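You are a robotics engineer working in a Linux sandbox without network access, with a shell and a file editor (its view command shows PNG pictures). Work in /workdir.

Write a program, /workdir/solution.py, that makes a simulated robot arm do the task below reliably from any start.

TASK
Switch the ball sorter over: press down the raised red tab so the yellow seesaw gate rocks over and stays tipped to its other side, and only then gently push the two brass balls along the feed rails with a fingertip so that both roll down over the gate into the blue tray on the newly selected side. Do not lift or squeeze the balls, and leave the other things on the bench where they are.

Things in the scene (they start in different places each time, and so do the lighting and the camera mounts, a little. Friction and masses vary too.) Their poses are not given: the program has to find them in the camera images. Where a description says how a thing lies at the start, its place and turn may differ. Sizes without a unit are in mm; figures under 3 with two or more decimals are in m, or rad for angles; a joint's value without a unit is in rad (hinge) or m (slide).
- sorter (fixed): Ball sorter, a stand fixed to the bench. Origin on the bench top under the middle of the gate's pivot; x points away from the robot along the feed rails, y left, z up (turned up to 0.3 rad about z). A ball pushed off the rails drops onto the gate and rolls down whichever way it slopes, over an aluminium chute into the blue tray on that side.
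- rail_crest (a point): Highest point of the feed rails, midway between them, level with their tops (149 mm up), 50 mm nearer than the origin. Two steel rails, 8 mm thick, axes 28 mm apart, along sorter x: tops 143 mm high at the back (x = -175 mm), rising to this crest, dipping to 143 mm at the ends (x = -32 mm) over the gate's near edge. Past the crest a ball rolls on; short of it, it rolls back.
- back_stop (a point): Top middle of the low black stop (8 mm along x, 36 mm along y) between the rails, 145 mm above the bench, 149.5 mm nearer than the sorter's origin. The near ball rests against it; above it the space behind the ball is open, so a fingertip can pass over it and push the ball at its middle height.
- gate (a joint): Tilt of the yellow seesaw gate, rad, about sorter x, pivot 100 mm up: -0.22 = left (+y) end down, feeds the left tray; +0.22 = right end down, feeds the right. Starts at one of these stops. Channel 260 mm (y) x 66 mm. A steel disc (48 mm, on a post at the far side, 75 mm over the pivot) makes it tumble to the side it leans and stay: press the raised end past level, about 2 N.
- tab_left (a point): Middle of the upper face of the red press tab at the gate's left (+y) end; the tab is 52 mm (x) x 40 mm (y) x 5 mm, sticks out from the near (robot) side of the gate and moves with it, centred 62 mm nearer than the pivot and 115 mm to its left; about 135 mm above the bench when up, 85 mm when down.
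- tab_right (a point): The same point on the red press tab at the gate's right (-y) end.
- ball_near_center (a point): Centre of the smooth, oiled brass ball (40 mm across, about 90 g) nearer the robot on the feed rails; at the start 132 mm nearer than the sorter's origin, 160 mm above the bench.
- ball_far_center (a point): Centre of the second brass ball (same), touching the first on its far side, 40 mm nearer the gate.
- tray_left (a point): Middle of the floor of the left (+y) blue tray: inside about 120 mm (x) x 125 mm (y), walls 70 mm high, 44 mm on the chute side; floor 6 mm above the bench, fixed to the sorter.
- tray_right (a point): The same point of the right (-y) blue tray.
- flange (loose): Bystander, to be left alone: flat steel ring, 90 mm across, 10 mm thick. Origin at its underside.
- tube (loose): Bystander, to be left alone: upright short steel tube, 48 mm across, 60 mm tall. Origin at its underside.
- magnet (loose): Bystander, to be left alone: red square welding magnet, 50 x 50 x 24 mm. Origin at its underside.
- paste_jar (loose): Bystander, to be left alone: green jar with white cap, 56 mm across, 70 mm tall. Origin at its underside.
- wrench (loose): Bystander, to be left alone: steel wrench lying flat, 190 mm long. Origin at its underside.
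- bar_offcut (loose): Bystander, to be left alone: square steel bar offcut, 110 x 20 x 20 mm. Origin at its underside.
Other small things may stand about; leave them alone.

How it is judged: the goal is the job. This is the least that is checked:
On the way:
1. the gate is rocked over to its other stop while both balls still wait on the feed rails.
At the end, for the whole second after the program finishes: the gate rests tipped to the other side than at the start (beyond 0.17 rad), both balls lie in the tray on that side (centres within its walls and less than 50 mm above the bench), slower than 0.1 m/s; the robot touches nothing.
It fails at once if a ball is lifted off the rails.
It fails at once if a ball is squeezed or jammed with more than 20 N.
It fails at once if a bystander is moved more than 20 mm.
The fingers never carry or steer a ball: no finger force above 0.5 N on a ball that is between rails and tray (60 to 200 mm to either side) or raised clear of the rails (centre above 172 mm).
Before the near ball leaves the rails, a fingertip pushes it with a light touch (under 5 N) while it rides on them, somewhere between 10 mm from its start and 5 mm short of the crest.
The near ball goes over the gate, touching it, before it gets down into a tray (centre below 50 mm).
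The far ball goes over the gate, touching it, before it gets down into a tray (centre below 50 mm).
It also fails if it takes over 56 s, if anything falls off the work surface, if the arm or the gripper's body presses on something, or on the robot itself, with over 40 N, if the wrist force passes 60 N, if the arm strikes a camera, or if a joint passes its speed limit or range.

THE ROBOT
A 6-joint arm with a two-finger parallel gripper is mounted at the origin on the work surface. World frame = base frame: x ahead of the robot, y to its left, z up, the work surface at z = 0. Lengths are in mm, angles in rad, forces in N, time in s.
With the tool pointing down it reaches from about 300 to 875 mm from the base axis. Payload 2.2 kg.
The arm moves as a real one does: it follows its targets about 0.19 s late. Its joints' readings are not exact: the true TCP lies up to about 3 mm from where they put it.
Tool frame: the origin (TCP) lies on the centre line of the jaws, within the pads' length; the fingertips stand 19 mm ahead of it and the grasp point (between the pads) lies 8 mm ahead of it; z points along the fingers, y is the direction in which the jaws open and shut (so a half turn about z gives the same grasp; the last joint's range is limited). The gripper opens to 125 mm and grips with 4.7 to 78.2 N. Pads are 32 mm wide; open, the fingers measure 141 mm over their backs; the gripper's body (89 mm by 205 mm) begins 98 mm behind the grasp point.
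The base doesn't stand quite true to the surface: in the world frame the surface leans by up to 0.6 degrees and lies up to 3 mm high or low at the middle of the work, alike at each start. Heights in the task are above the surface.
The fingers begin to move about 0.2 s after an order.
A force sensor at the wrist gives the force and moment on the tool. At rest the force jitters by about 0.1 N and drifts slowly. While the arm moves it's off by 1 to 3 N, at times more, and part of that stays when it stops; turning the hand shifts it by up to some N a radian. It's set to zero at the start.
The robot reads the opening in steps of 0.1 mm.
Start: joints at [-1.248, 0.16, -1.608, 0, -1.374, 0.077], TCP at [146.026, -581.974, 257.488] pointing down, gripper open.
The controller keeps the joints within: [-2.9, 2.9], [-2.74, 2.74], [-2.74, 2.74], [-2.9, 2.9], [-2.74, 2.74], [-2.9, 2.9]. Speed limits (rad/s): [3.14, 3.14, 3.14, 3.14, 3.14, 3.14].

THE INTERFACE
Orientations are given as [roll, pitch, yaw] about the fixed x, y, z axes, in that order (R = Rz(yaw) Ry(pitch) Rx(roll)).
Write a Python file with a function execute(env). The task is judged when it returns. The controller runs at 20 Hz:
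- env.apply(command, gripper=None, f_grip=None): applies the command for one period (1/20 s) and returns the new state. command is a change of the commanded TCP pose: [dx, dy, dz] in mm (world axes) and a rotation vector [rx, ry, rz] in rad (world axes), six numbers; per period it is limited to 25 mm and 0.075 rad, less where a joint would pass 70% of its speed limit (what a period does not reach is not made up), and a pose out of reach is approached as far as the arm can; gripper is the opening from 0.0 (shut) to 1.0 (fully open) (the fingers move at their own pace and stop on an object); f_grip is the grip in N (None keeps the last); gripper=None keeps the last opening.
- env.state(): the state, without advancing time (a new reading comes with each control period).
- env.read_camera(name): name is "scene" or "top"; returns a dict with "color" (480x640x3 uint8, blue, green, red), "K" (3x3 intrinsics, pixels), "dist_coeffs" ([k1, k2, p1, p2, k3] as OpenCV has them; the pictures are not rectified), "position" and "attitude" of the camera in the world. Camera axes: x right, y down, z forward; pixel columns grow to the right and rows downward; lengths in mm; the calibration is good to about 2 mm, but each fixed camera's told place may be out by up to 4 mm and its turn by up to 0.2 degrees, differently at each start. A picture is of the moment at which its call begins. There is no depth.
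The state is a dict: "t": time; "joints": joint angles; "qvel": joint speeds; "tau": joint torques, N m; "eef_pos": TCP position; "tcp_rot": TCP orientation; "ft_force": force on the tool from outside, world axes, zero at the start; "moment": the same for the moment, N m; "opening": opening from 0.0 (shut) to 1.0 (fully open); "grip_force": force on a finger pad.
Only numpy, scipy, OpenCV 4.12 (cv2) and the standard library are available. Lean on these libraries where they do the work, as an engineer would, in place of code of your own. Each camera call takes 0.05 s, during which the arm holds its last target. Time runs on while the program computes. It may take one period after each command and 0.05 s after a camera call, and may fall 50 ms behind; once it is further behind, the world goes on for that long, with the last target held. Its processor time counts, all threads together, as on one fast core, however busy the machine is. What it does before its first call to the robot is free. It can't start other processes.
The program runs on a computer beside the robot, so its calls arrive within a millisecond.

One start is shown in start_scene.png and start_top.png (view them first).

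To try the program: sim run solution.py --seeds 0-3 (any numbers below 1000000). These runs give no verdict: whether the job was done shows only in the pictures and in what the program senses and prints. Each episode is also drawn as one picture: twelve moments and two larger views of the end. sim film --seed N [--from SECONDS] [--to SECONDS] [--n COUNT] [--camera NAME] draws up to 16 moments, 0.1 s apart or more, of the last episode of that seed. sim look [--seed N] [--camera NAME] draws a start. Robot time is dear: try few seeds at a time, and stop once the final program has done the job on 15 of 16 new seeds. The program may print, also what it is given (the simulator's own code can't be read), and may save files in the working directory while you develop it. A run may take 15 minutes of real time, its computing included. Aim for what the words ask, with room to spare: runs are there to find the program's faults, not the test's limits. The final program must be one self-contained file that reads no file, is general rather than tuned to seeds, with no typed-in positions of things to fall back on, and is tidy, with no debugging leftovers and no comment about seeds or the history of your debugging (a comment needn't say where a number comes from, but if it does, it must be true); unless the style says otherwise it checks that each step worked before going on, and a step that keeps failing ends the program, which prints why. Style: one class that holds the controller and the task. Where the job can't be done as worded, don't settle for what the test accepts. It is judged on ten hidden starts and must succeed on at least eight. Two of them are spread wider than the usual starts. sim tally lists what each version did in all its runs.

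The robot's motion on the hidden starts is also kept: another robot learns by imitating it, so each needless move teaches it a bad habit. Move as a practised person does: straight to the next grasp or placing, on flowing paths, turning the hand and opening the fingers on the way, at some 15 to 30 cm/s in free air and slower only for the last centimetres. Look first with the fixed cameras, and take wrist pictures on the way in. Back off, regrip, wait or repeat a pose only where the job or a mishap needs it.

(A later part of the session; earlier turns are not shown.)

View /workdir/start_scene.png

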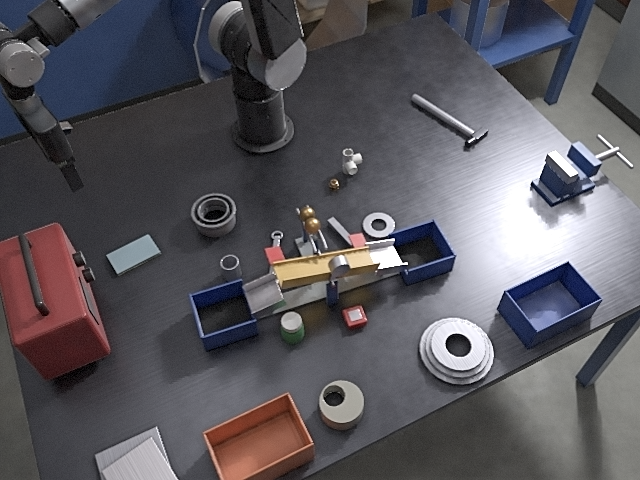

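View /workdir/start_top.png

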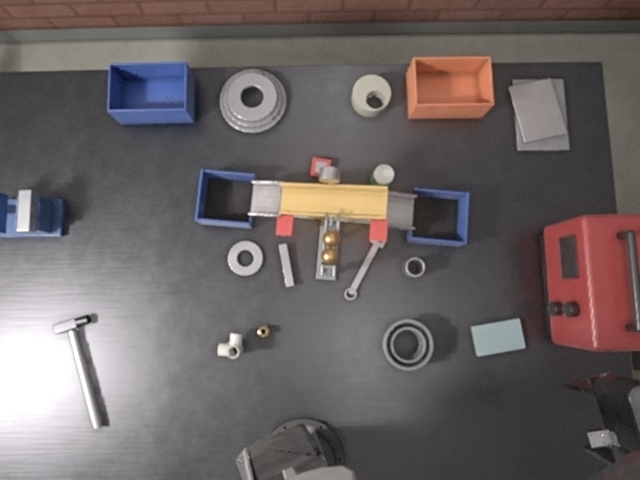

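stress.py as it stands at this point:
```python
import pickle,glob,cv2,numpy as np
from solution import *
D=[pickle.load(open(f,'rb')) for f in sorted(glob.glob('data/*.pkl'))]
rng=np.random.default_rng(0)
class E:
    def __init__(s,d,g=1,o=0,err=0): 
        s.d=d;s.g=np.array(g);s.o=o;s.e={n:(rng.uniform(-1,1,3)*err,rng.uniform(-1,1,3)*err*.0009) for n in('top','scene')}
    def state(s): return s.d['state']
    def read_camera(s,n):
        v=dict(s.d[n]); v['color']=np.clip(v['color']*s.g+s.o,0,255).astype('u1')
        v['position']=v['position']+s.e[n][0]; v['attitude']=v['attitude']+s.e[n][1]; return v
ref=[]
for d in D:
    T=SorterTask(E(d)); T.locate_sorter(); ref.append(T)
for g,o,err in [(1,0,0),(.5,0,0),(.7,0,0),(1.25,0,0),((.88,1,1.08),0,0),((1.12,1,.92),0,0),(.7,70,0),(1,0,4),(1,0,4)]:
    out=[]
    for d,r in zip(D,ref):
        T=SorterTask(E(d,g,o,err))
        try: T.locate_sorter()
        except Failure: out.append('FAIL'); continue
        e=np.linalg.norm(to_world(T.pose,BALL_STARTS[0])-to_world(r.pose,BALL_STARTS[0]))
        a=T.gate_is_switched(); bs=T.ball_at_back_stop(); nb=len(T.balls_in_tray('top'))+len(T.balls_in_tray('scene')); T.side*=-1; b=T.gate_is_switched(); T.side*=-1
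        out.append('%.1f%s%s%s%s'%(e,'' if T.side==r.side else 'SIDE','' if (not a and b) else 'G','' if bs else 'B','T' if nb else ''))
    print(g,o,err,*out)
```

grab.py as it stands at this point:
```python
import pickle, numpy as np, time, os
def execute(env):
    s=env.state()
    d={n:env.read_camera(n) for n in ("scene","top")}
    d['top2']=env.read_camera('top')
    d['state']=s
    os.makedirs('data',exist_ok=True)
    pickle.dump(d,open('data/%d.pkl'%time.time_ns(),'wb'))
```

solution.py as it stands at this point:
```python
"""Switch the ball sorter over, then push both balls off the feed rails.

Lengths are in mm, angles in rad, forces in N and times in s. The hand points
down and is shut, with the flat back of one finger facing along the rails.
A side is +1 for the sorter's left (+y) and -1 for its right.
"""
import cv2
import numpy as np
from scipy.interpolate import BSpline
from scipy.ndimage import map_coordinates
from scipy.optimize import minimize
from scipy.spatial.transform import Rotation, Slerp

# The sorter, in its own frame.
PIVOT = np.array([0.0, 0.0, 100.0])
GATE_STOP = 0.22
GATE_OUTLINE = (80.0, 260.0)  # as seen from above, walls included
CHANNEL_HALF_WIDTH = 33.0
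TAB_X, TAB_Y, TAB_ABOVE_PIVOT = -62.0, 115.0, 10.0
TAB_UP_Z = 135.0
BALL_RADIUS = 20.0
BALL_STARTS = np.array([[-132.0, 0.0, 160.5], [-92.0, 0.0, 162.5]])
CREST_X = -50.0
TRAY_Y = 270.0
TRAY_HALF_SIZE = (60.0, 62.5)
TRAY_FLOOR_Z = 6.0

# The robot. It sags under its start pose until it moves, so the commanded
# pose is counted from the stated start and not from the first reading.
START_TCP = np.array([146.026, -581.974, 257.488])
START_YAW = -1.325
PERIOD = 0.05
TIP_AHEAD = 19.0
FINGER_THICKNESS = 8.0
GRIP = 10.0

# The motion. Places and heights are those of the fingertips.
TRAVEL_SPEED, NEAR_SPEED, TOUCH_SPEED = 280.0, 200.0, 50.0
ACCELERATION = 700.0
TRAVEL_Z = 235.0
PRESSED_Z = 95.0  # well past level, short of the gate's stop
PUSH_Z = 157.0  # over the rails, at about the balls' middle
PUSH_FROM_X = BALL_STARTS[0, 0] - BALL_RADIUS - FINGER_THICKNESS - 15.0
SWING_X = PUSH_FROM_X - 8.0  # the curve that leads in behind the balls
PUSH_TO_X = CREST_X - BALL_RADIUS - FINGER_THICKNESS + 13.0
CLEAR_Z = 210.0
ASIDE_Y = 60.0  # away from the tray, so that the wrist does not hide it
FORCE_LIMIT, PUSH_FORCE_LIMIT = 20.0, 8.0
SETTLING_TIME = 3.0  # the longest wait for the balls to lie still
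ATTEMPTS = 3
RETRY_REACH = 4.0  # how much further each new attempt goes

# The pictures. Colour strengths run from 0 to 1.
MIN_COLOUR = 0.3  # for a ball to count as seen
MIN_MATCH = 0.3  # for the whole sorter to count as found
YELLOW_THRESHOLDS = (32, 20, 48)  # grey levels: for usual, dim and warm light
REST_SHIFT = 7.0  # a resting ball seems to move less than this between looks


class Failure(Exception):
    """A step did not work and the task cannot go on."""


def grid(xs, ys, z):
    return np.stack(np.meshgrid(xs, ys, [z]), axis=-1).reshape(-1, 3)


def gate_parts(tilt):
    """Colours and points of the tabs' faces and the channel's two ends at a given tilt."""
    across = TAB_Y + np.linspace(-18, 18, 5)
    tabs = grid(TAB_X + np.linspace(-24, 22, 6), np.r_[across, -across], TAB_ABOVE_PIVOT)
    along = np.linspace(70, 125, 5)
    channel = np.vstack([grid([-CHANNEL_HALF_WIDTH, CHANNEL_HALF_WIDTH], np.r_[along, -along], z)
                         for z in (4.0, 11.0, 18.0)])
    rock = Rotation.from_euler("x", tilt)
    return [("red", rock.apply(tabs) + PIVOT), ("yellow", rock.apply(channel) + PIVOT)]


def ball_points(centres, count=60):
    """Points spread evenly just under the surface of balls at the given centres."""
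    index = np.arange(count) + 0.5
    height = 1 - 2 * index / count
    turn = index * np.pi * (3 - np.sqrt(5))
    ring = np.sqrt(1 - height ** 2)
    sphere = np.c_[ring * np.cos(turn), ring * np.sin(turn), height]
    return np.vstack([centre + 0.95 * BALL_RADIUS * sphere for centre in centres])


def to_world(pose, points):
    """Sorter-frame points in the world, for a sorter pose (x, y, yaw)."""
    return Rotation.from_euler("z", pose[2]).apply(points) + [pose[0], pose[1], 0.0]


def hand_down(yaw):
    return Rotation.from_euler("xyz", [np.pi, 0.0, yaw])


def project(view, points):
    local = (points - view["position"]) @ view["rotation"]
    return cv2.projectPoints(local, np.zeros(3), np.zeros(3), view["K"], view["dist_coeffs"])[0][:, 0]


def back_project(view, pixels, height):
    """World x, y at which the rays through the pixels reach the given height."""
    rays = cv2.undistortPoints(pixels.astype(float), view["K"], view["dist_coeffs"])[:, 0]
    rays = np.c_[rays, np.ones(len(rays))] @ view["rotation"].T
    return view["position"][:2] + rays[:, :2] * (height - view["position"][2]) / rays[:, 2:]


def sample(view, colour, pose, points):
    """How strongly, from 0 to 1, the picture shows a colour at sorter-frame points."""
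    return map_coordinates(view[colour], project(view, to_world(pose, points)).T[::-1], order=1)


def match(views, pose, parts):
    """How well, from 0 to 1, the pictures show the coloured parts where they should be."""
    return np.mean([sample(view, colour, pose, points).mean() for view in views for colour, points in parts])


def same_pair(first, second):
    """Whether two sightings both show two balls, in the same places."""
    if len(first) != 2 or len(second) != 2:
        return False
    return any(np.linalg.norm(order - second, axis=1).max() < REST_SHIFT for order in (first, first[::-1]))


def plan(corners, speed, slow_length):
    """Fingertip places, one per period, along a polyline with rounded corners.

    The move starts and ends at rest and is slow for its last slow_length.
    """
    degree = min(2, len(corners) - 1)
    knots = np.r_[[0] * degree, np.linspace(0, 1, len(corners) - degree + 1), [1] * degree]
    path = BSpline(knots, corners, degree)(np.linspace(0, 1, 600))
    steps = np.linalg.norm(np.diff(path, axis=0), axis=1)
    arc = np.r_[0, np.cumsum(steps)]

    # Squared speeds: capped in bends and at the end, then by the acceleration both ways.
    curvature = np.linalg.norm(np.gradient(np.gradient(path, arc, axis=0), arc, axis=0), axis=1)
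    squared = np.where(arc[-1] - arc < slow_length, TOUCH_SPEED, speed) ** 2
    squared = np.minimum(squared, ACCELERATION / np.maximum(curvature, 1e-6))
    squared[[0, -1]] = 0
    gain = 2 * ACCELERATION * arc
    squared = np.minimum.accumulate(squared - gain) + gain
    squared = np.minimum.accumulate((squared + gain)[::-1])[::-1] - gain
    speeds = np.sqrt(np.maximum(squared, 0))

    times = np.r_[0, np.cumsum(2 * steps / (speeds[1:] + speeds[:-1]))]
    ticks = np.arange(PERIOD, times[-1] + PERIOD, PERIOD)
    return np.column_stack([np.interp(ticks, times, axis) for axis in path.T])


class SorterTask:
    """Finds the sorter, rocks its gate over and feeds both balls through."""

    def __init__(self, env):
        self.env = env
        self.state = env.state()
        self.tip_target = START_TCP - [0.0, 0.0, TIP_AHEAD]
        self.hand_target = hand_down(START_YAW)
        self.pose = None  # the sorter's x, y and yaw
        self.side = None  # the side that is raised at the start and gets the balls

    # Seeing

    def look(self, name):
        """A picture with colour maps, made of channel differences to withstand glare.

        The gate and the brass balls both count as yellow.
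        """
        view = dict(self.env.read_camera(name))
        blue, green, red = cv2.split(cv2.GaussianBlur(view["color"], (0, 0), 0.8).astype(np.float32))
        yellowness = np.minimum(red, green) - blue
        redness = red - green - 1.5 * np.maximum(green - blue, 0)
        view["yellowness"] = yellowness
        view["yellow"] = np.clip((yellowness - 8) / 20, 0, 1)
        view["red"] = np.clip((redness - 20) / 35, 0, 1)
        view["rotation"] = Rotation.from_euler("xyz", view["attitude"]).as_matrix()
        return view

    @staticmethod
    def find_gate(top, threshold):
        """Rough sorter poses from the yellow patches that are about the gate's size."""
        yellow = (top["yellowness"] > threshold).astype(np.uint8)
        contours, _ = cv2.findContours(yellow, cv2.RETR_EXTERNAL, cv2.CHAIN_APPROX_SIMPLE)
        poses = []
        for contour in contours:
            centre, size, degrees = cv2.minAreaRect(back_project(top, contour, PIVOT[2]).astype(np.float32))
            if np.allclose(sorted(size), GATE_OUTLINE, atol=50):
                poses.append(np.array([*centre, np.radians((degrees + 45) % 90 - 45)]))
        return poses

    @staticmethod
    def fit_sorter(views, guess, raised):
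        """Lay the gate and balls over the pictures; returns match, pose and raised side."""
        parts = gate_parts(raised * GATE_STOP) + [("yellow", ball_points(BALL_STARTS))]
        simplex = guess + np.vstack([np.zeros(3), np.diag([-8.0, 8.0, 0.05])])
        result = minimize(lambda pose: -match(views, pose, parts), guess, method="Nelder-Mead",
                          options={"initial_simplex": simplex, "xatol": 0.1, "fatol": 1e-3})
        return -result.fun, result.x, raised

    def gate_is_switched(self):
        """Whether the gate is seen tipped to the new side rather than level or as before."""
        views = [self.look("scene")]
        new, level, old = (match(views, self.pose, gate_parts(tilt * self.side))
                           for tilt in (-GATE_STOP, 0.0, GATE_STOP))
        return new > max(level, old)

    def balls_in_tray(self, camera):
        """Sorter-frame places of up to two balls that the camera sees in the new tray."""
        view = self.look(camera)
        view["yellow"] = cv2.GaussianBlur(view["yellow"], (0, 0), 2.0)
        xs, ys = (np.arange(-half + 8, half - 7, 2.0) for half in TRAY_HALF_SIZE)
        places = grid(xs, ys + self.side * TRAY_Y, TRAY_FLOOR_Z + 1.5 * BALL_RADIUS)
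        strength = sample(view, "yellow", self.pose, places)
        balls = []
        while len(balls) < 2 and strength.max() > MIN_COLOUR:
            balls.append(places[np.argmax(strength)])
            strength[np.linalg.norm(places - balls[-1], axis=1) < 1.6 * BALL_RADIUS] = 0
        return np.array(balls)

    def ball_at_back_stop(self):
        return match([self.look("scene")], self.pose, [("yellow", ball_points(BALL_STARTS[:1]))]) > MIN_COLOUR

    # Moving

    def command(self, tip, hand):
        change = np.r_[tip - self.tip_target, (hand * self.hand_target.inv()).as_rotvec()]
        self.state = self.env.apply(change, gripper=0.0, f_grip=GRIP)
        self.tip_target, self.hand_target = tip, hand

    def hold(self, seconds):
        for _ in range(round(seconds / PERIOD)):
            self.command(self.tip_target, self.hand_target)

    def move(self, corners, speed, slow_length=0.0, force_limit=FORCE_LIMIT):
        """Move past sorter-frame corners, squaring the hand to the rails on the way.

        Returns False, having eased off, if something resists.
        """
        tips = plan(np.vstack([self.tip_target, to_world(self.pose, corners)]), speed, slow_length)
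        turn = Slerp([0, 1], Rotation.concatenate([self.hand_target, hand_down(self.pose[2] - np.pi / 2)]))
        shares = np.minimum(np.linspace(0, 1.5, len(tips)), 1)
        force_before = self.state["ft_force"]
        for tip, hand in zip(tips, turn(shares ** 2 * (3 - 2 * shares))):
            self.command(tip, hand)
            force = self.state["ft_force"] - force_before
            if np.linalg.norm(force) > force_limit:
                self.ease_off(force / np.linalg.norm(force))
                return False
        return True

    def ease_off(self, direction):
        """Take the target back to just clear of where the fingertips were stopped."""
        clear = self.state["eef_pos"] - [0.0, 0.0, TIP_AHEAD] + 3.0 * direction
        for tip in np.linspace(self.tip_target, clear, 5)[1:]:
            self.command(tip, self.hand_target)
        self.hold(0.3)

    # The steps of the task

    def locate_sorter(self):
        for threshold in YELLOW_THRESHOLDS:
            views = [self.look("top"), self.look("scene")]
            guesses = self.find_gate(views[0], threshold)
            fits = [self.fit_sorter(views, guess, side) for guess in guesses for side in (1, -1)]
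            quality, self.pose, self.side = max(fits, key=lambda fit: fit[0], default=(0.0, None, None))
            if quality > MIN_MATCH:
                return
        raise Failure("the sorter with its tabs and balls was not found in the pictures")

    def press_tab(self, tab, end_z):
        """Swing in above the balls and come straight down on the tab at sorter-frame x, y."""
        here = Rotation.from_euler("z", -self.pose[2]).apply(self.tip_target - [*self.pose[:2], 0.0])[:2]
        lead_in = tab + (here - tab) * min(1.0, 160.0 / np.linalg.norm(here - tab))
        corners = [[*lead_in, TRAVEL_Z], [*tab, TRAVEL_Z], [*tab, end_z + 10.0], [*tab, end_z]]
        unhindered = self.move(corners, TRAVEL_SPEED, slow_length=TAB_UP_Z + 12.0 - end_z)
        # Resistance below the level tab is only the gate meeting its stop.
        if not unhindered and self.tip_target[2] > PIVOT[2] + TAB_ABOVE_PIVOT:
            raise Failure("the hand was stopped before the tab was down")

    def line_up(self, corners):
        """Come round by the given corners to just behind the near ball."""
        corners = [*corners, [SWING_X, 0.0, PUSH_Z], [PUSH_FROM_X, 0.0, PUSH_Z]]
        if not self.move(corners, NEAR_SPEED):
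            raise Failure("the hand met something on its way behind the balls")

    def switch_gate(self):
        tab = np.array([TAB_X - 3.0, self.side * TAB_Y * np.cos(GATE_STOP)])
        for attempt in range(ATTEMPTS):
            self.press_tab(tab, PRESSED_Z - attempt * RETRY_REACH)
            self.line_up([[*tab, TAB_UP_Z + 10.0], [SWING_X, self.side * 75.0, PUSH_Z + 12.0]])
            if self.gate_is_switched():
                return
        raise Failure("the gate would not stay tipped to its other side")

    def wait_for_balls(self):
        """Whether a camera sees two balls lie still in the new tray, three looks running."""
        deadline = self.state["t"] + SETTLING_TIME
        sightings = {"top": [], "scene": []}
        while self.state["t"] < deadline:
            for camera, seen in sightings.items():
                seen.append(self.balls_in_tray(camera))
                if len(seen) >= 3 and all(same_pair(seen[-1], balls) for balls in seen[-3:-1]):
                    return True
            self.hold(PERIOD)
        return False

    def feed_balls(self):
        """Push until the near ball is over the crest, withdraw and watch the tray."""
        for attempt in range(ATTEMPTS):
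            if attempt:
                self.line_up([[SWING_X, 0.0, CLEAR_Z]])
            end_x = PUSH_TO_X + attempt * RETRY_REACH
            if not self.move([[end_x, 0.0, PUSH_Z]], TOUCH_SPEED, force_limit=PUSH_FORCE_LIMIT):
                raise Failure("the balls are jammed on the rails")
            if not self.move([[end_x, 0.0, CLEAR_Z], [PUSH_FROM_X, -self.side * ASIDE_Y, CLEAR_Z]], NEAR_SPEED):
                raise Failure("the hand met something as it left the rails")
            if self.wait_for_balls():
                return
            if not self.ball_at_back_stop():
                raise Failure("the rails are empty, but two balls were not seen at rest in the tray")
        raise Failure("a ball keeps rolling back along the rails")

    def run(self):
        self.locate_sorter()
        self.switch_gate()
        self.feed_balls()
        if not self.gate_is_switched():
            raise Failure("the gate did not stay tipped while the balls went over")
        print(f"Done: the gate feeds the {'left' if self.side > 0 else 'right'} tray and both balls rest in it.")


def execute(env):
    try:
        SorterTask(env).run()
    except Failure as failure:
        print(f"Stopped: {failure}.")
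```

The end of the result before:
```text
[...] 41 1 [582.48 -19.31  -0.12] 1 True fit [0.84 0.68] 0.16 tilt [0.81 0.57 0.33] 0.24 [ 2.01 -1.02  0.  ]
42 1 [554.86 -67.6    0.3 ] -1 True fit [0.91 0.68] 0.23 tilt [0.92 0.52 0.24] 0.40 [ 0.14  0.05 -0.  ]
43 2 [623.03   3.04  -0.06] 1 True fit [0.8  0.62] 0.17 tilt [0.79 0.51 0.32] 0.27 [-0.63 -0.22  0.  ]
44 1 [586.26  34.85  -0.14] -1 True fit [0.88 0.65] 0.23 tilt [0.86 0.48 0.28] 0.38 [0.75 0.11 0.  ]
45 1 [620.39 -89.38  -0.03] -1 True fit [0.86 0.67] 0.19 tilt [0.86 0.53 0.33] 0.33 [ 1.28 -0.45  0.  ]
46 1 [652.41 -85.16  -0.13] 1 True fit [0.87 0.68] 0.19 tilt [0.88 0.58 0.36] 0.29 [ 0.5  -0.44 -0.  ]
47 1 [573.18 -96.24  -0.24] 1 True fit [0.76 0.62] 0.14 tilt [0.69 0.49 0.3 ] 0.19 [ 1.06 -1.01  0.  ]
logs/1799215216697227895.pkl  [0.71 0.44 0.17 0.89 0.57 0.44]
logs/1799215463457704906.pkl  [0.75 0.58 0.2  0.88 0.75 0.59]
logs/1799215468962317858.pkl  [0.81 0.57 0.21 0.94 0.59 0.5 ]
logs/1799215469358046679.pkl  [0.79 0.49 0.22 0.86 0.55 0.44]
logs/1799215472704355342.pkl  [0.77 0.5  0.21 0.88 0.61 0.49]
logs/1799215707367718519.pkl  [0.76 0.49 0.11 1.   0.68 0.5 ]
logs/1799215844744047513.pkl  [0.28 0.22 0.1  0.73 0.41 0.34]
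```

```bash
cd /workdir; cat > th.py <<'E'
import pickle,glob,cv2,numpy as np
from solution import *
D=[pickle.load(open(f,'rb')) for f in sorted(glob.glob('data/*.pkl'))]
class E:
    def __init__(s,d): s.d=d
    def state(s): return None
    def read_camera(s,n): return s.d[n]
R=[]
for i,d in enumerate(D):
    T=SorterTask(E(d)); T.locate_sorter(); v=T.look('top'); r=[]
    for th in (20,26,32,40,48):
        g=T.find_gate(v,th); r.append((len(g),int(min([np.linalg.norm((q-T.pose)*[1,1,100]) for q in g],default=999))))
    y=sample(v,'yellowness',T.pose,grid(np.linspace(-20,20,5),np.linspace(-110,110,20),103))
    if any(a!=1 or b>16 for a,b in r): print(i,r,np.percentile(y,[5,50]).round())
    R.append(np.percentile(y,5))
print(np.sort(R).round())
T=SorterTask(E(D[24])); v=T.look('top'); cv2.imwrite('z.png',np.hstack([v['color'],cv2.cvtColor((v['yellowness']>32).astype('u1')*255,cv2.COLOR_GRAY2BGR)]))
E
python3 th.py
```

View /workdir/z.png

```text
9 [(1, 10), (1, 10), (1, 8), (1, 7), (1, 21)] [45. 54.]
24 [(2, 10), (2, 10), (1, 775), (0, 999), (0, 999)] [29. 37.]
38 [(1, 13), (1, 12), (1, 10), (1, 13), (1, 18)] [41. 55.]
43 [(2, 12), (2, 13), (2, 13), (1, 11), (1, 10)] [54. 64.]
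47 [(2, 12), (1, 12), (1, 12), (1, 11), (1, 11)] [51. 62.]
[29. 41. 43. 45. 46. 46. 48. 49. 50. 50. 50. 50. 51. 51. 51. 51. 51. 52.
 52. 53. 53. 54. 54. 54. 55. 56. 57. 57. 57. 57. 58. 58. 59. 59. 59. 59.
 60. 61. 61. 61. 61. 62. 63. 63. 63. 64. 66. 66.]
```

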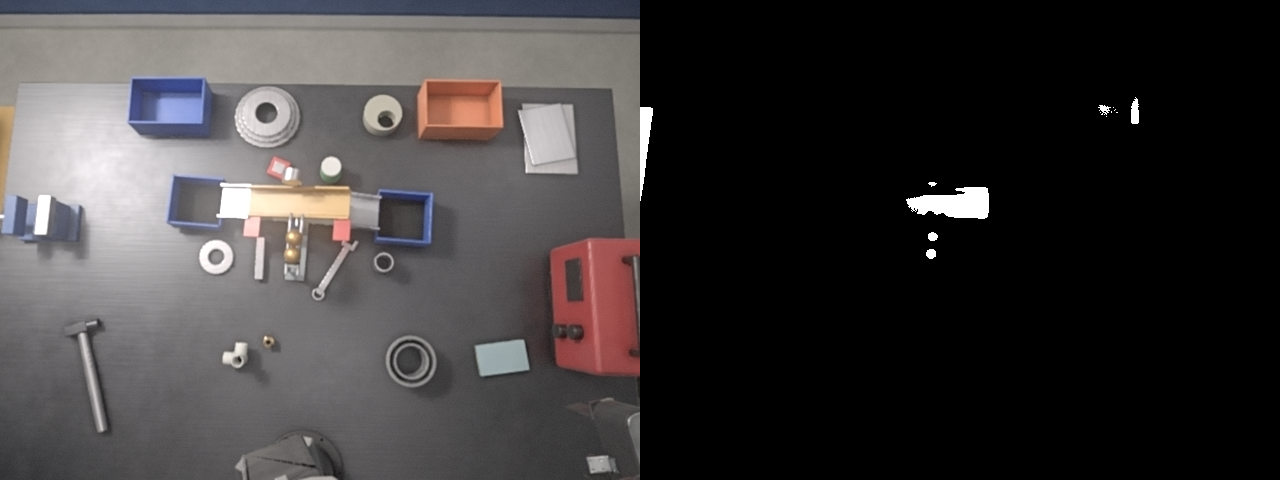

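```bash
cd /workdir; cat > ed.py <<'E'
s=open('solution.py').read()
def rep(a,b):
    global s
    assert s.count(a)==1,a
    s=s.replace(a,b)
def between(a,b,new):
    global s
    i=s.index(a); j=s.index(b,i); s=s[:i]+new+s[j:]
rep("GATE_OUTLINE = (80.0, 260.0)  # as seen from above, walls included\nCHANNEL_HALF_WIDTH = 33.0\n","GATE_LENGTH, GATE_WIDTH = 260.0, 66.0\n")
rep("[-CHANNEL_HALF_WIDTH, CHANNEL_HALF_WIDTH]","[-GATE_WIDTH / 2, GATE_WIDTH / 2]")
rep("YELLOW_THRESHOLDS = (32, 20, 48)  # grey levels: for usual, dim and warm light","YELLOW_THRESHOLDS = (14, 22, 32, 44)  # grey levels, from dim or glaring to warm light")
rep("MIN_MATCH = 0.3","MIN_MATCH = 0.4")
rep("def to_world",'''def sorter_parts(raised):
    """Colours and points of the gate and the balls at the start, with the given side raised."""
    return gate_parts(raised * GATE_STOP) + [("yellow", ball_points(BALL_STARTS))]


def to_world''')
between("    def find_gate","    @staticmethod\n    def fit",'''    def guess_poses(top):
        """Rough sorter poses from the yellow patches that could be the gate, or most of it."""
        poses = []
        for threshold in YELLOW_THRESHOLDS:
            yellow = (top["yellowness"] > threshold).astype(np.uint8)
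            contours, _ = cv2.findContours(yellow, cv2.RETR_EXTERNAL, cv2.CHAIN_APPROX_SIMPLE)
            for contour in (c for c in contours if cv2.contourArea(c) > 500):
                outline = back_project(top, contour, PIVOT[2]).astype(np.float32)
                centre, size, degrees = cv2.minAreaRect(outline)
                if min(size) < 2 * GATE_WIDTH and 0.5 < max(size) / GATE_LENGTH < 1.3:
                    yaw = np.radians((degrees + 45) % 90 - 45)
                    # Glare can wash out either end of the gate.
                    slack = (GATE_LENGTH - max(size)) / 2 * np.array([-np.sin(yaw), np.cos(yaw)])
                    poses += [np.array([*(centre + end * slack), yaw]) for end in (-1, 0, 1)]
        return poses

''')
rep("def fit_sorter(views, guess, raised)","def fit_sorter(views, guesses, raised)")
rep('''        parts = gate_parts(raised * GATE_STOP) + [("yellow", ball_points(BALL_STARTS))]
''','''        parts = sorter_parts(raised)
        guess = max(guesses, key=lambda pose: match(views, pose, parts))
''')
between("        for threshold in YELLOW_THRESHOLDS:\n            views","        raise Failure(\"the sorter",'''        for _ in range(ATTEMPTS):
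            views = [self.look("top"), self.look("scene")]
            guesses = self.guess_poses(views[0])
            if guesses:
                fits = [self.fit_sorter(views, guesses, side) for side in (1, -1)]
                quality, self.pose, self.side = max(fits, key=lambda fit: fit[0])
                if quality > MIN_MATCH:
                    return
''')
open('solution.py','w').write(s)
E
python3 ed.py
cat > stress.py <<'E'
import pickle,glob,cv2,numpy as np,time
from solution import *
import old_sol
D=[pickle.load(open(f,'rb')) for f in sorted(glob.glob('data/*.pkl'))]
rng=np.random.default_rng(0)
class E:
    def __init__(s,d,g=1,o=0,err=0): 
        s.d=d;s.g=np.array(g);s.o=o;s.e={n:(rng.uniform(-1,1,3)*err,rng.uniform(-1,1,3)*err*.0009) for n in('top','scene')}
    def state(s): return s.d['state']
    def read_camera(s,n):
        v=dict(s.d[n]); v['color']=np.clip(v['color']*s.g+s.o,0,255).astype('u1')
        v['position']=v['position']+s.e[n][0]; v['attitude']=v['attitude']+s.e[n][1]; return v
ref=[]
for d in D:
    T=old_sol.SorterTask(E(d)); T.locate_sorter(); ref.append(T)
for g,o,err in [(1,0,0),(.6,0,0),(1.3,0,0),(1,40,0),((.88,1,1.08),0,0),((1.12,1,.92),0,0),(1,0,4)]:
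    out=[];es=[];t=time.time()
    for i,(d,r) in enumerate(zip(D,ref)):
        T=SorterTask(E(d,g,o,err))
        try: T.locate_sorter()
        except Failure: out.append('%dFAIL'%i); continue
        es.append(np.linalg.norm(to_world(T.pose,BALL_STARTS[0])-to_world(r.pose,BALL_STARTS[0])))
        a=T.gate_is_switched(); T.side*=-1; b=T.gate_is_switched(); T.side*=-1
        f=('' if T.side==r.side else 'SIDE')+('' if (not a and b) else 'G')
        if f: out.append('%d%s'%(i,f))
    print(g,o,err,'shift mean %.1f max %.1f'%(np.mean(es),max(es)),'%.2fs'%((time.time()-t)/48),*out)
E
python3 stress.py
```

```text
1 0 0 shift mean 1.1 max 4.6 0.31s
0.6 0 0 shift mean 4.1 max 7.0 0.26s
1.3 0 0 shift mean 1.2 max 4.0 0.34s
1 40 0 shift mean 1.1 max 4.2 0.29s
(0.88, 1, 1.08) 0 0 shift mean 1.1 max 4.2 0.32s
(1.12, 1, 0.92) 0 0 shift mean 3.3 max 7.4 0.28s
1 0 4 shift mean 4.1 max 10.7 0.24s
```

```bash
cd /workdir; cat > ed.py <<'E'
s=open('solution.py').read()
def between(a,b,new):
    global s
    i=s.index(a); j=s.index(b,i); s=s[:i]+new+s[j:]
between("def sorter_parts","def to_world","")
between('        """Lay the gate and balls',"    def gate_is_switched",'''        """Lay the sorter over the pictures; returns match, pose and raised side.

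        The channel's partly shaded walls help to judge a pose, but would bias its fine fit.
        """
        tabs, channel = gate_parts(raised * GATE_STOP)
        balls = ("yellow", ball_points(BALL_STARTS))
        guess = max(guesses, key=lambda pose: match(views, pose, [tabs, channel, balls]))
        simplex = guess + np.vstack([np.zeros(3), np.diag([-8.0, 8.0, 0.05])])
        fitted = minimize(lambda pose: -match(views, pose, [tabs, balls]), guess, method="Nelder-Mead",
                          options={"initial_simplex": simplex, "xatol": 0.1, "fatol": 1e-3}).x
        return match(views, fitted, [tabs, channel, balls]), fitted, raised

''')
open('solution.py','w').write(s)
E
python3 ed.py; python3 stress.py; sim run solution.py --seeds 100 ; sim run solution.py --seeds 300-303
```

```text
1 0 0 shift mean 0.1 max 1.4 0.25s
0.6 0 0 shift mean 2.0 max 5.9 0.25s
1.3 0 0 shift mean 1.1 max 4.3 0.29s
1 40 0 shift mean 0.7 max 3.6 0.24s
(0.88, 1, 1.08) 0 0 shift mean 1.1 max 4.6 0.29s
(1.12, 1, 0.92) 0 0 shift mean 2.2 max 7.6 0.21s
1 0 4 shift mean 3.6 max 7.8 0.28s
seed 100: ran (11.47 s, 0.07 s of it while the program computed)
  peaks (forces smoothed over 0.04 s; joint_speed as a share of its limit): {'wrist_N': 2.04, 'joint_speed': 0.27}
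  printed:
    Done: the gate feeds the left tray and both balls rest in it.
seed 100 drawn, picture: /workdir/pics/film_61_100.png
1 run
seed 300: ran (11.58 s, 0.23 s of it while the program computed)
  peaks (forces smoothed over 0.04 s; joint_speed as a share of its limit): {'wrist_N': 2.21, 'joint_speed': 0.26}
  printed:
    Done: the gate feeds the left tray and both balls rest in it.
seed 301: ran (11.86 s, 0.31 s of it while the program computed)
  peaks (forces smoothed over 0.04 s; joint_speed as a share of its limit): {'wrist_N': 2.06, 'joint_speed': 0.21}
  printed:
    Done: the gate feeds the left tray and both balls rest in it.
seed 302: ran (11.13 s, 0.23 s of it while the program computed)
  peaks (forces smoothed over 0.04 s; joint_speed as a share of its limit): {'wrist_N': 1.86, 'joint_speed': 0.23}
  printed:
    Done: the gate feeds the right tray and both balls rest in it.
seed 303: ran (11.33 s, 0.18 s of it while the program computed)
  peaks (forces smoothed over 0.04 s; joint_speed as a share of its limit): {'wrist_N': 2.24, 'joint_speed': 0.27}
  printed:
    Done: the gate feeds the left tray and both balls rest in it.
seed 300 drawn, picture: /workdir/pics/film_65_300.png
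seed 301 drawn, picture: /workdir/pics/film_65_301.png
seed 302 drawn, picture: /workdir/pics/film_65_302.png
seed 303 drawn, picture: /workdir/pics/film_65_303.png
4 run
```

```bash
cd /workdir; for r in 304-307 308-311 312-315; do sim run solution.py --seeds $r | grep -v drawn; done
python3 - <<'E'
import glob,cv2,numpy as np
ims=[]
for s in range(300,316):
    im=cv2.imread(glob.glob(f'pics/film_*_{s}.png')[0])[675:]
    t=np.hstack([im[100:290,110:470],im[140:330,750:1090]]); cv2.putText(t,str(s),(4,16),0,.6,(0,255,255),2); ims.append(t)
cv2.imwrite('z.png',np.vstack([np.hstack(ims[i:i+2]) for i in range(0,16,2)]))
E
```

View /workdir/z.png

```text
seed 304: ran (11.14 s, 0.19 s of it while the program computed)
  peaks (forces smoothed over 0.04 s; joint_speed as a share of its limit): {'wrist_N': 2.08, 'joint_speed': 0.22}
  printed:
    Done: the gate feeds the right tray and both balls rest in it.
seed 305: ran (11.22 s, 0.32 s of it while the program computed)
  peaks (forces smoothed over 0.04 s; joint_speed as a share of its limit): {'wrist_N': 2.15, 'joint_speed': 0.22}
  printed:
    Done: the gate feeds the right tray and both balls rest in it.
seed 306: ran (11.43 s, 0.38 s of it while the program computed)
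  peaks (forces smoothed over 0.04 s; joint_speed as a share of its limit): {'wrist_N': 2.11, 'joint_speed': 0.22}
  printed:
    Done: the gate feeds the left tray and both balls rest in it.
seed 307: ran (11.32 s, 0.38 s of it while the program computed)
  peaks (forces smoothed over 0.04 s; joint_speed as a share of its limit): {'wrist_N': 1.99, 'joint_speed': 0.18}
  printed:
    Done: the gate feeds the right tray and both balls rest in it.
4 run
seed 308: ran (11.22 s, 0.27 s of it while the program computed)
  peaks (forces smoothed over 0.04 s; joint_speed as a share of its limit): {'wrist_N': 2.04, 'joint_speed': 0.25}
  printed:
    Done: the gate feeds the right tray and both balls rest in it.
seed 309: ran (10.36 s, 0.36 s of it while the program computed)
  peaks (forces smoothed over 0.04 s; joint_speed as a share of its limit): {'wrist_N': 1.94, 'joint_speed': 0.2}
  printed:
    Done: the gate feeds the right tray and both balls rest in it.
seed 310: ran (16.07 s, 0.52 s of it while the program computed)
  peaks (forces smoothed over 0.04 s; joint_speed as a share of its limit): {'wrist_N': 1.9, 'joint_speed': 0.21}
  printed:
    Stopped: the gate would not stay tipped to its other side.
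seed 311: ran (10.91 s, 0.16 s of it while the program computed)
  peaks (forces smoothed over 0.04 s; joint_speed as a share of its limit): {'wrist_N': 2.16, 'joint_speed': 0.2}
  printed:
    Done: the gate feeds the right tray and both balls rest in it.
4 run
seed 312: ran (11.8 s, 0.2 s of it while the program computed)
  peaks (forces smoothed over 0.04 s; joint_speed as a share of its limit): {'wrist_N': 2.25, 'joint_speed': 0.31}
  printed:
    Done: the gate feeds the left tray and both balls rest in it.
seed 313: ran (11.86 s, 0.16 s of it while the program computed)
  peaks (forces smoothed over 0.04 s; joint_speed as a share of its limit): {'wrist_N': 2.46, 'joint_speed': 0.28}
  printed:
    Done: the gate feeds the left tray and both balls rest in it.
seed 314: ran (10.73 s, 0.23 s of it while the program computed)
  peaks (forces smoothed over 0.04 s; joint_speed as a share of its limit): {'wrist_N': 2.03, 'joint_speed': 0.21}
  printed:
    Done: the gate feeds the right tray and both balls rest in it.
seed 315: ran (11.78 s, 0.08 s of it while the program computed)
  peaks (forces smoothed over 0.04 s; joint_speed as a share of its limit): {'wrist_N': 2.15, 'joint_speed': 0.27}
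  printed:
    Done: the gate feeds the left tray and both balls rest in it.
4 run
```

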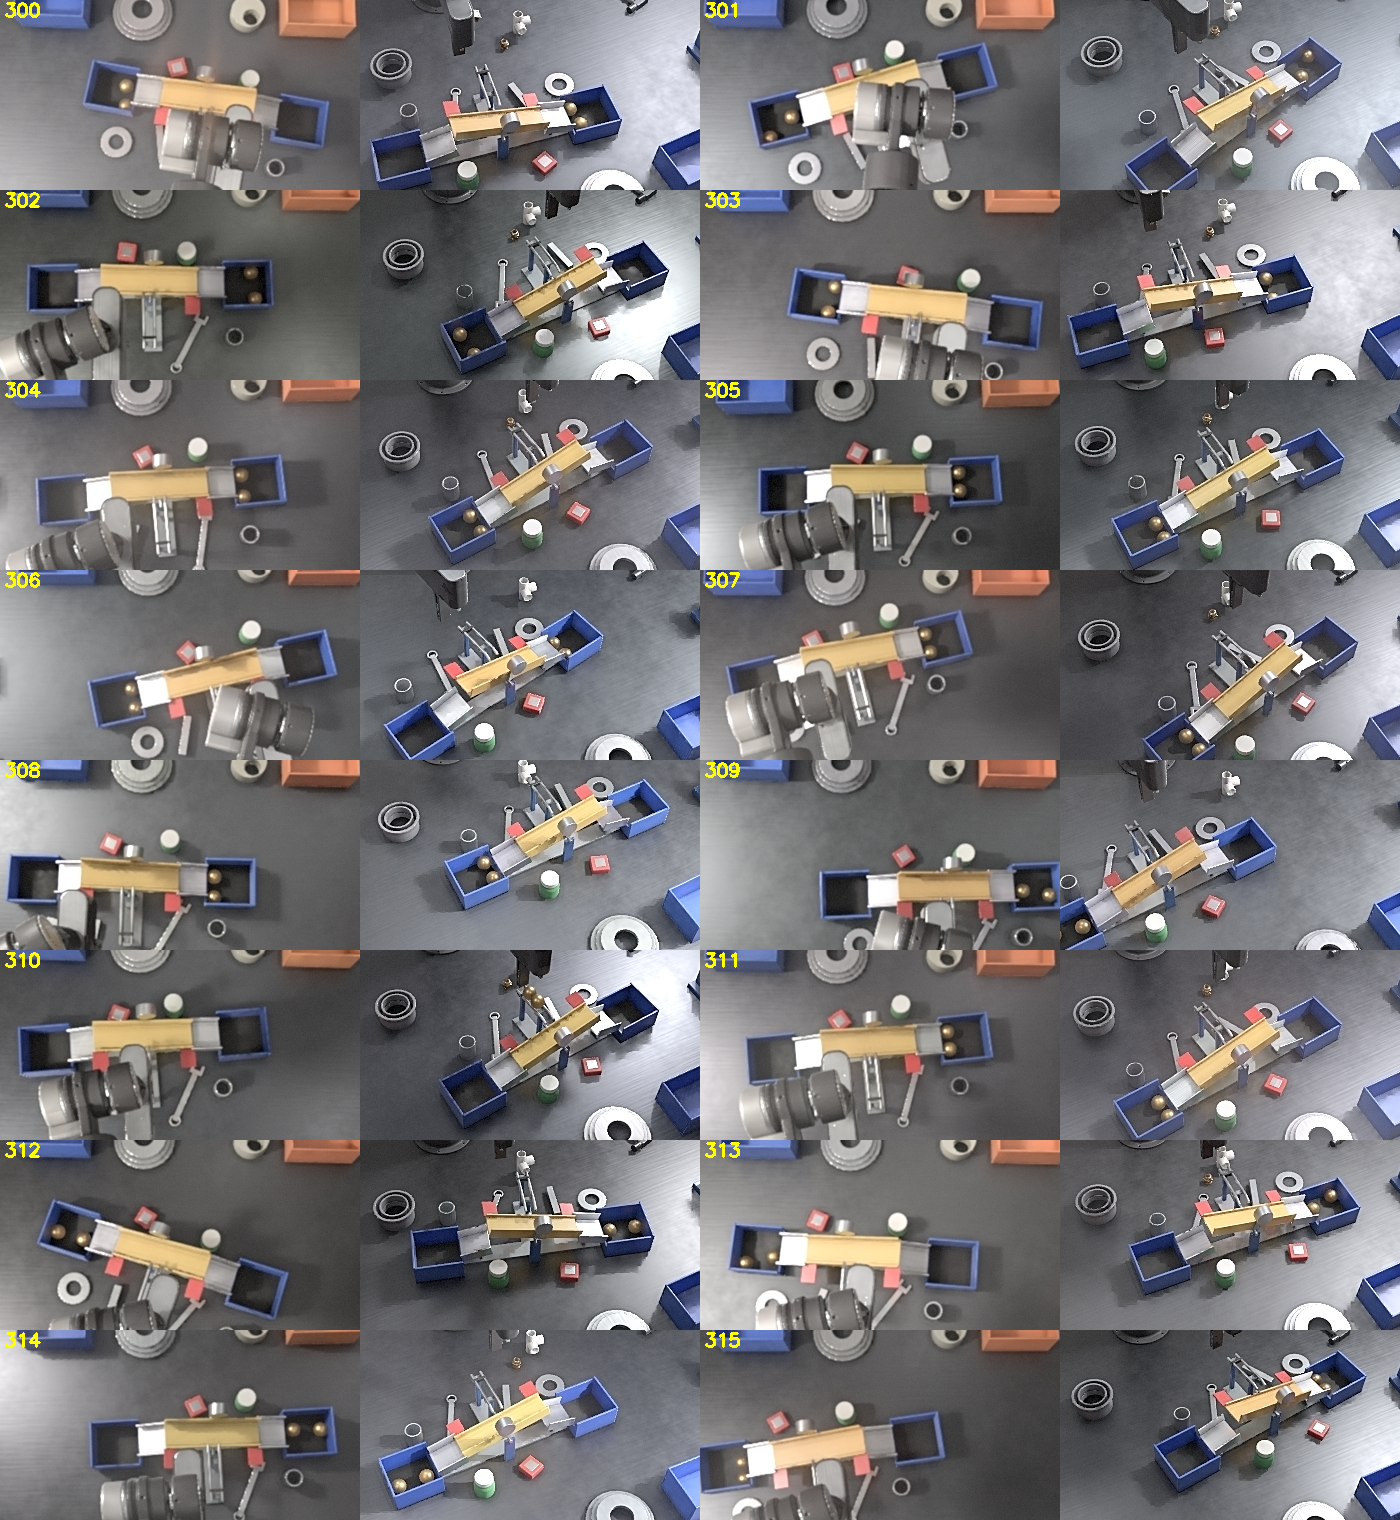

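```bash
cd /workdir; sim look --seed 310 --camera scene; sim film --seed 310 --from 2.9 --to 7.3 --n 12 --camera scene; python3 - <<'E'
import glob,cv2,os,numpy as np
a=cv2.imread(max(glob.glob('pics/look_*'),key=os.path.getmtime))
b=cv2.resize(cv2.imread(glob.glob('pics/film_*_310.png')[0])[675:,600:],(640,480),interpolation=cv2.INTER_CUBIC)
cv2.imwrite('z.png',np.hstack([cv2.resize(i[160:320,240:430],None,fx=5,fy=5,interpolation=cv2.INTER_CUBIC) for i in(a,b)]))
cv2.imwrite('f310.png',cv2.imread(max(glob.glob('pics/part_*'),key=os.path.getmtime)))
E
sim tally solution.py
```

View /workdir/z.png

View /workdir/f310.png

```text
picture: /workdir/pics/look_2.png
picture: /workdir/pics/part_1_310.png
version 1, grab.py: 2 runs, on seeds 0-1; peak wrist force 0 N, highest fall 0 mm
version 2, grab.py: 46 runs, on seeds 2-11,200-235; peak wrist force 0 N, highest fall 0 mm
version 3, dev.py: 1 runs, on seeds 0; peak wrist force 3 N, highest fall 77 mm
version 4, dev.py: 4 runs, on seeds 1-4; peak wrist force 2 N, highest fall 79 mm
version 5, recover.py: 2 runs, on seeds 5-6; peak wrist force 2 N, highest fall 65 mm
version 6, solution.py: 4 runs, on seeds 100-103; peak wrist force 2 N, highest fall 73 mm
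version 7, dev.py: 1 runs, on seeds 100; peak wrist force 2 N, highest fall 0 mm
version 8, solution.py as it stands: 17 runs, on seeds 100,300-315; peak wrist force 2 N, highest fall 94 mm
```

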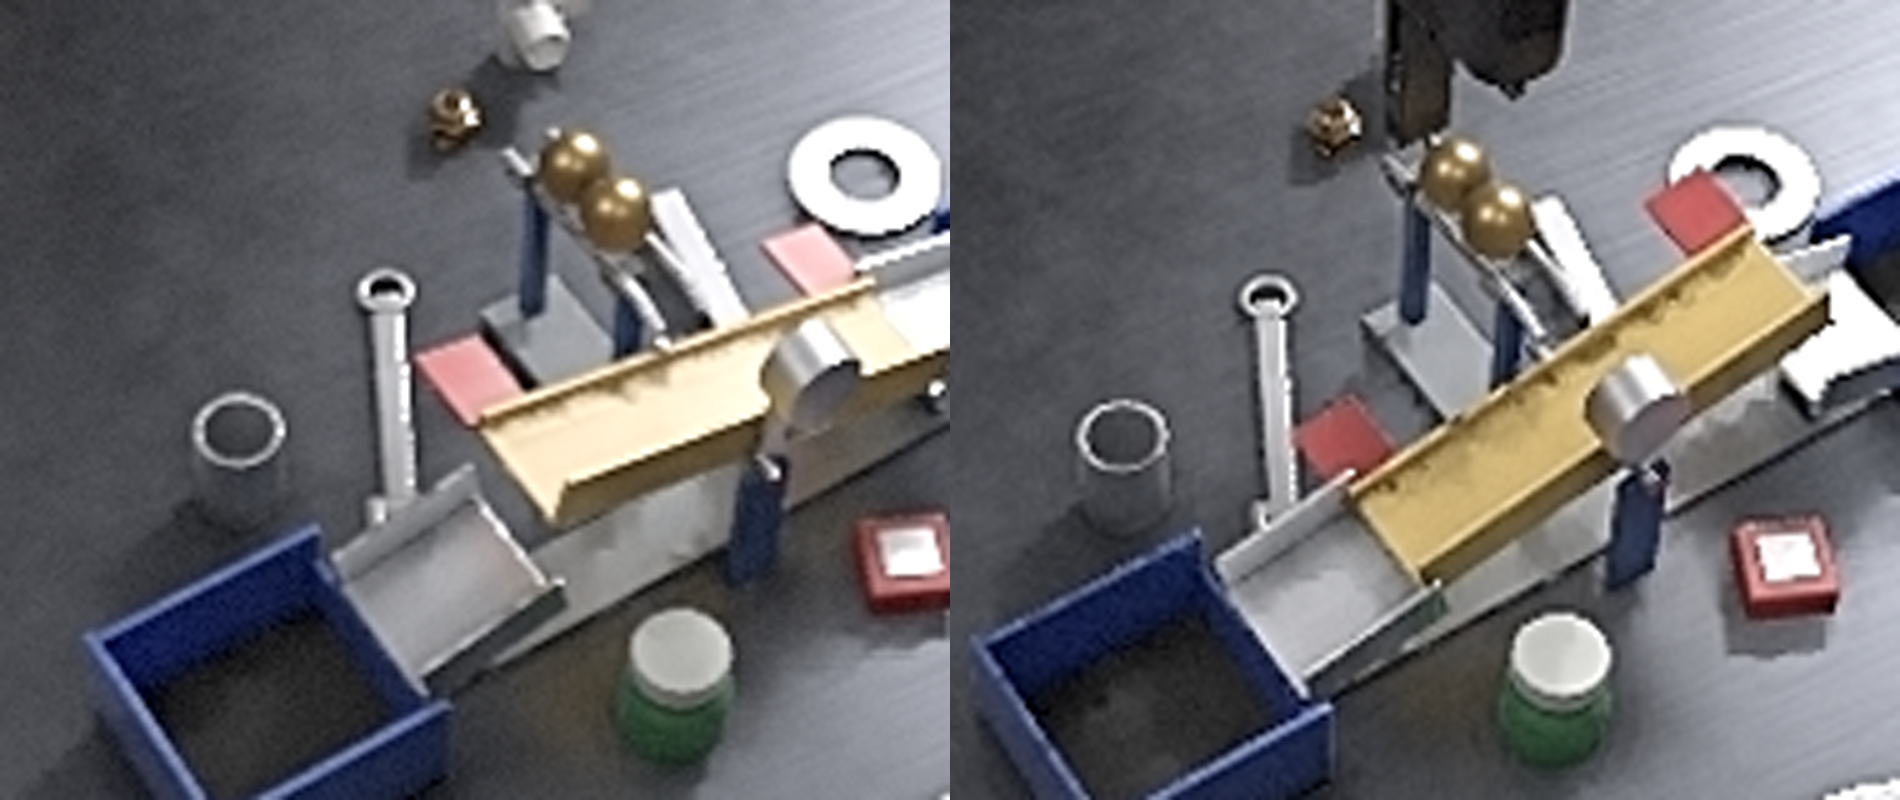

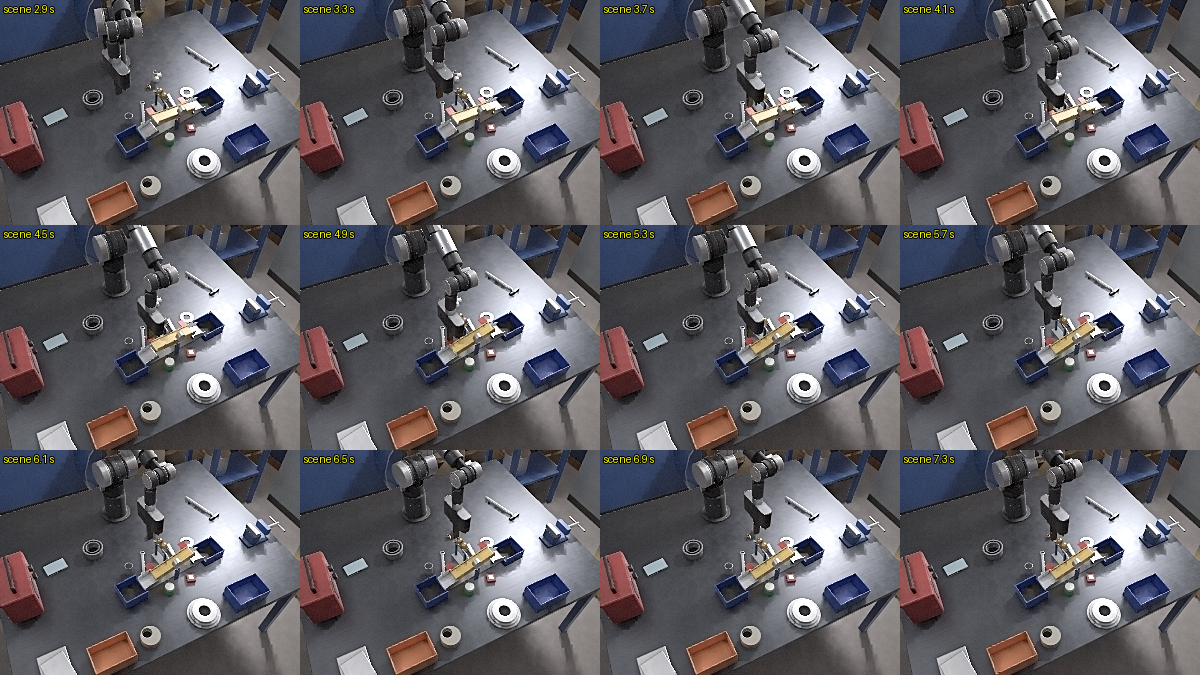

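```bash
cd /workdir; sim run grab.py --seeds 310 | tail -1; cat > d310.py <<'E'
import pickle,glob,cv2,numpy as np
from solution import *
np.set_printoptions(precision=3,suppress=True,linewidth=200)
d=pickle.load(open(sorted(glob.glob('data/*.pkl'))[-1],'rb'))
class E:
    def __init__(s,d): s.d=d
    def state(s): return None
    def read_camera(s,n): return s.d[n]
T=SorterTask(E(d)); T.locate_sorter(); V=[T.look('top'),T.look('scene')]
print(T.pose,T.side,[T.fit_sorter([v],[T.pose],T.side) for v in V])
after=dict(d['scene'],color=cv2.resize(cv2.imread(glob.glob('pics/film_*_310.png')[0])[675:,600:],(640,480),interpolation=cv2.INTER_CUBIC))
T.env=E({'scene':after}); A=T.look('scene')
for v in (V[1],A): print(np.array([[match([v],T.pose,[p]) for p in gate_parts(k*T.side)] for k in(-.22,0,.22)]).T)
ims=[]
for v,k in ((V[0],1),(V[1],1),(A,-1)):
    u0=project(v,to_world(T.pose,np.array([[-50,0,110.]])))[0].astype(int)-[80,60]
    im=cv2.resize(v['color'][u0[1]:u0[1]+120,u0[0]:u0[0]+160],None,fx=4,fy=4,interpolation=cv2.INTER_CUBIC)
    for c,P in gate_parts(k*.22*T.side)+[(0,ball_points(BALL_STARTS))]:
        for u in project(v,to_world(T.pose,P)): cv2.circle(im,tuple(np.round((u-u0+.5)*4-.5).astype(int).tolist()),1,(255,0,0),-1)
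    ims.append(im)
cv2.imwrite('z.png',np.hstack(ims))
E
python3 d310.py
```

View /workdir/z.png

```text
1 run
[630.742  91.768   0.106] -1 [(np.float32(0.9197788), array([631.767,  94.411,   0.11 ]), -1), (np.float32(0.6179177), array([622.366,  82.99 ,   0.139]), -1)]
[[0.06  0.219 0.368]
 [0.294 0.433 0.631]]
[[0.007 0.01  0.   ]
 [0.349 0.382 0.54 ]]
```

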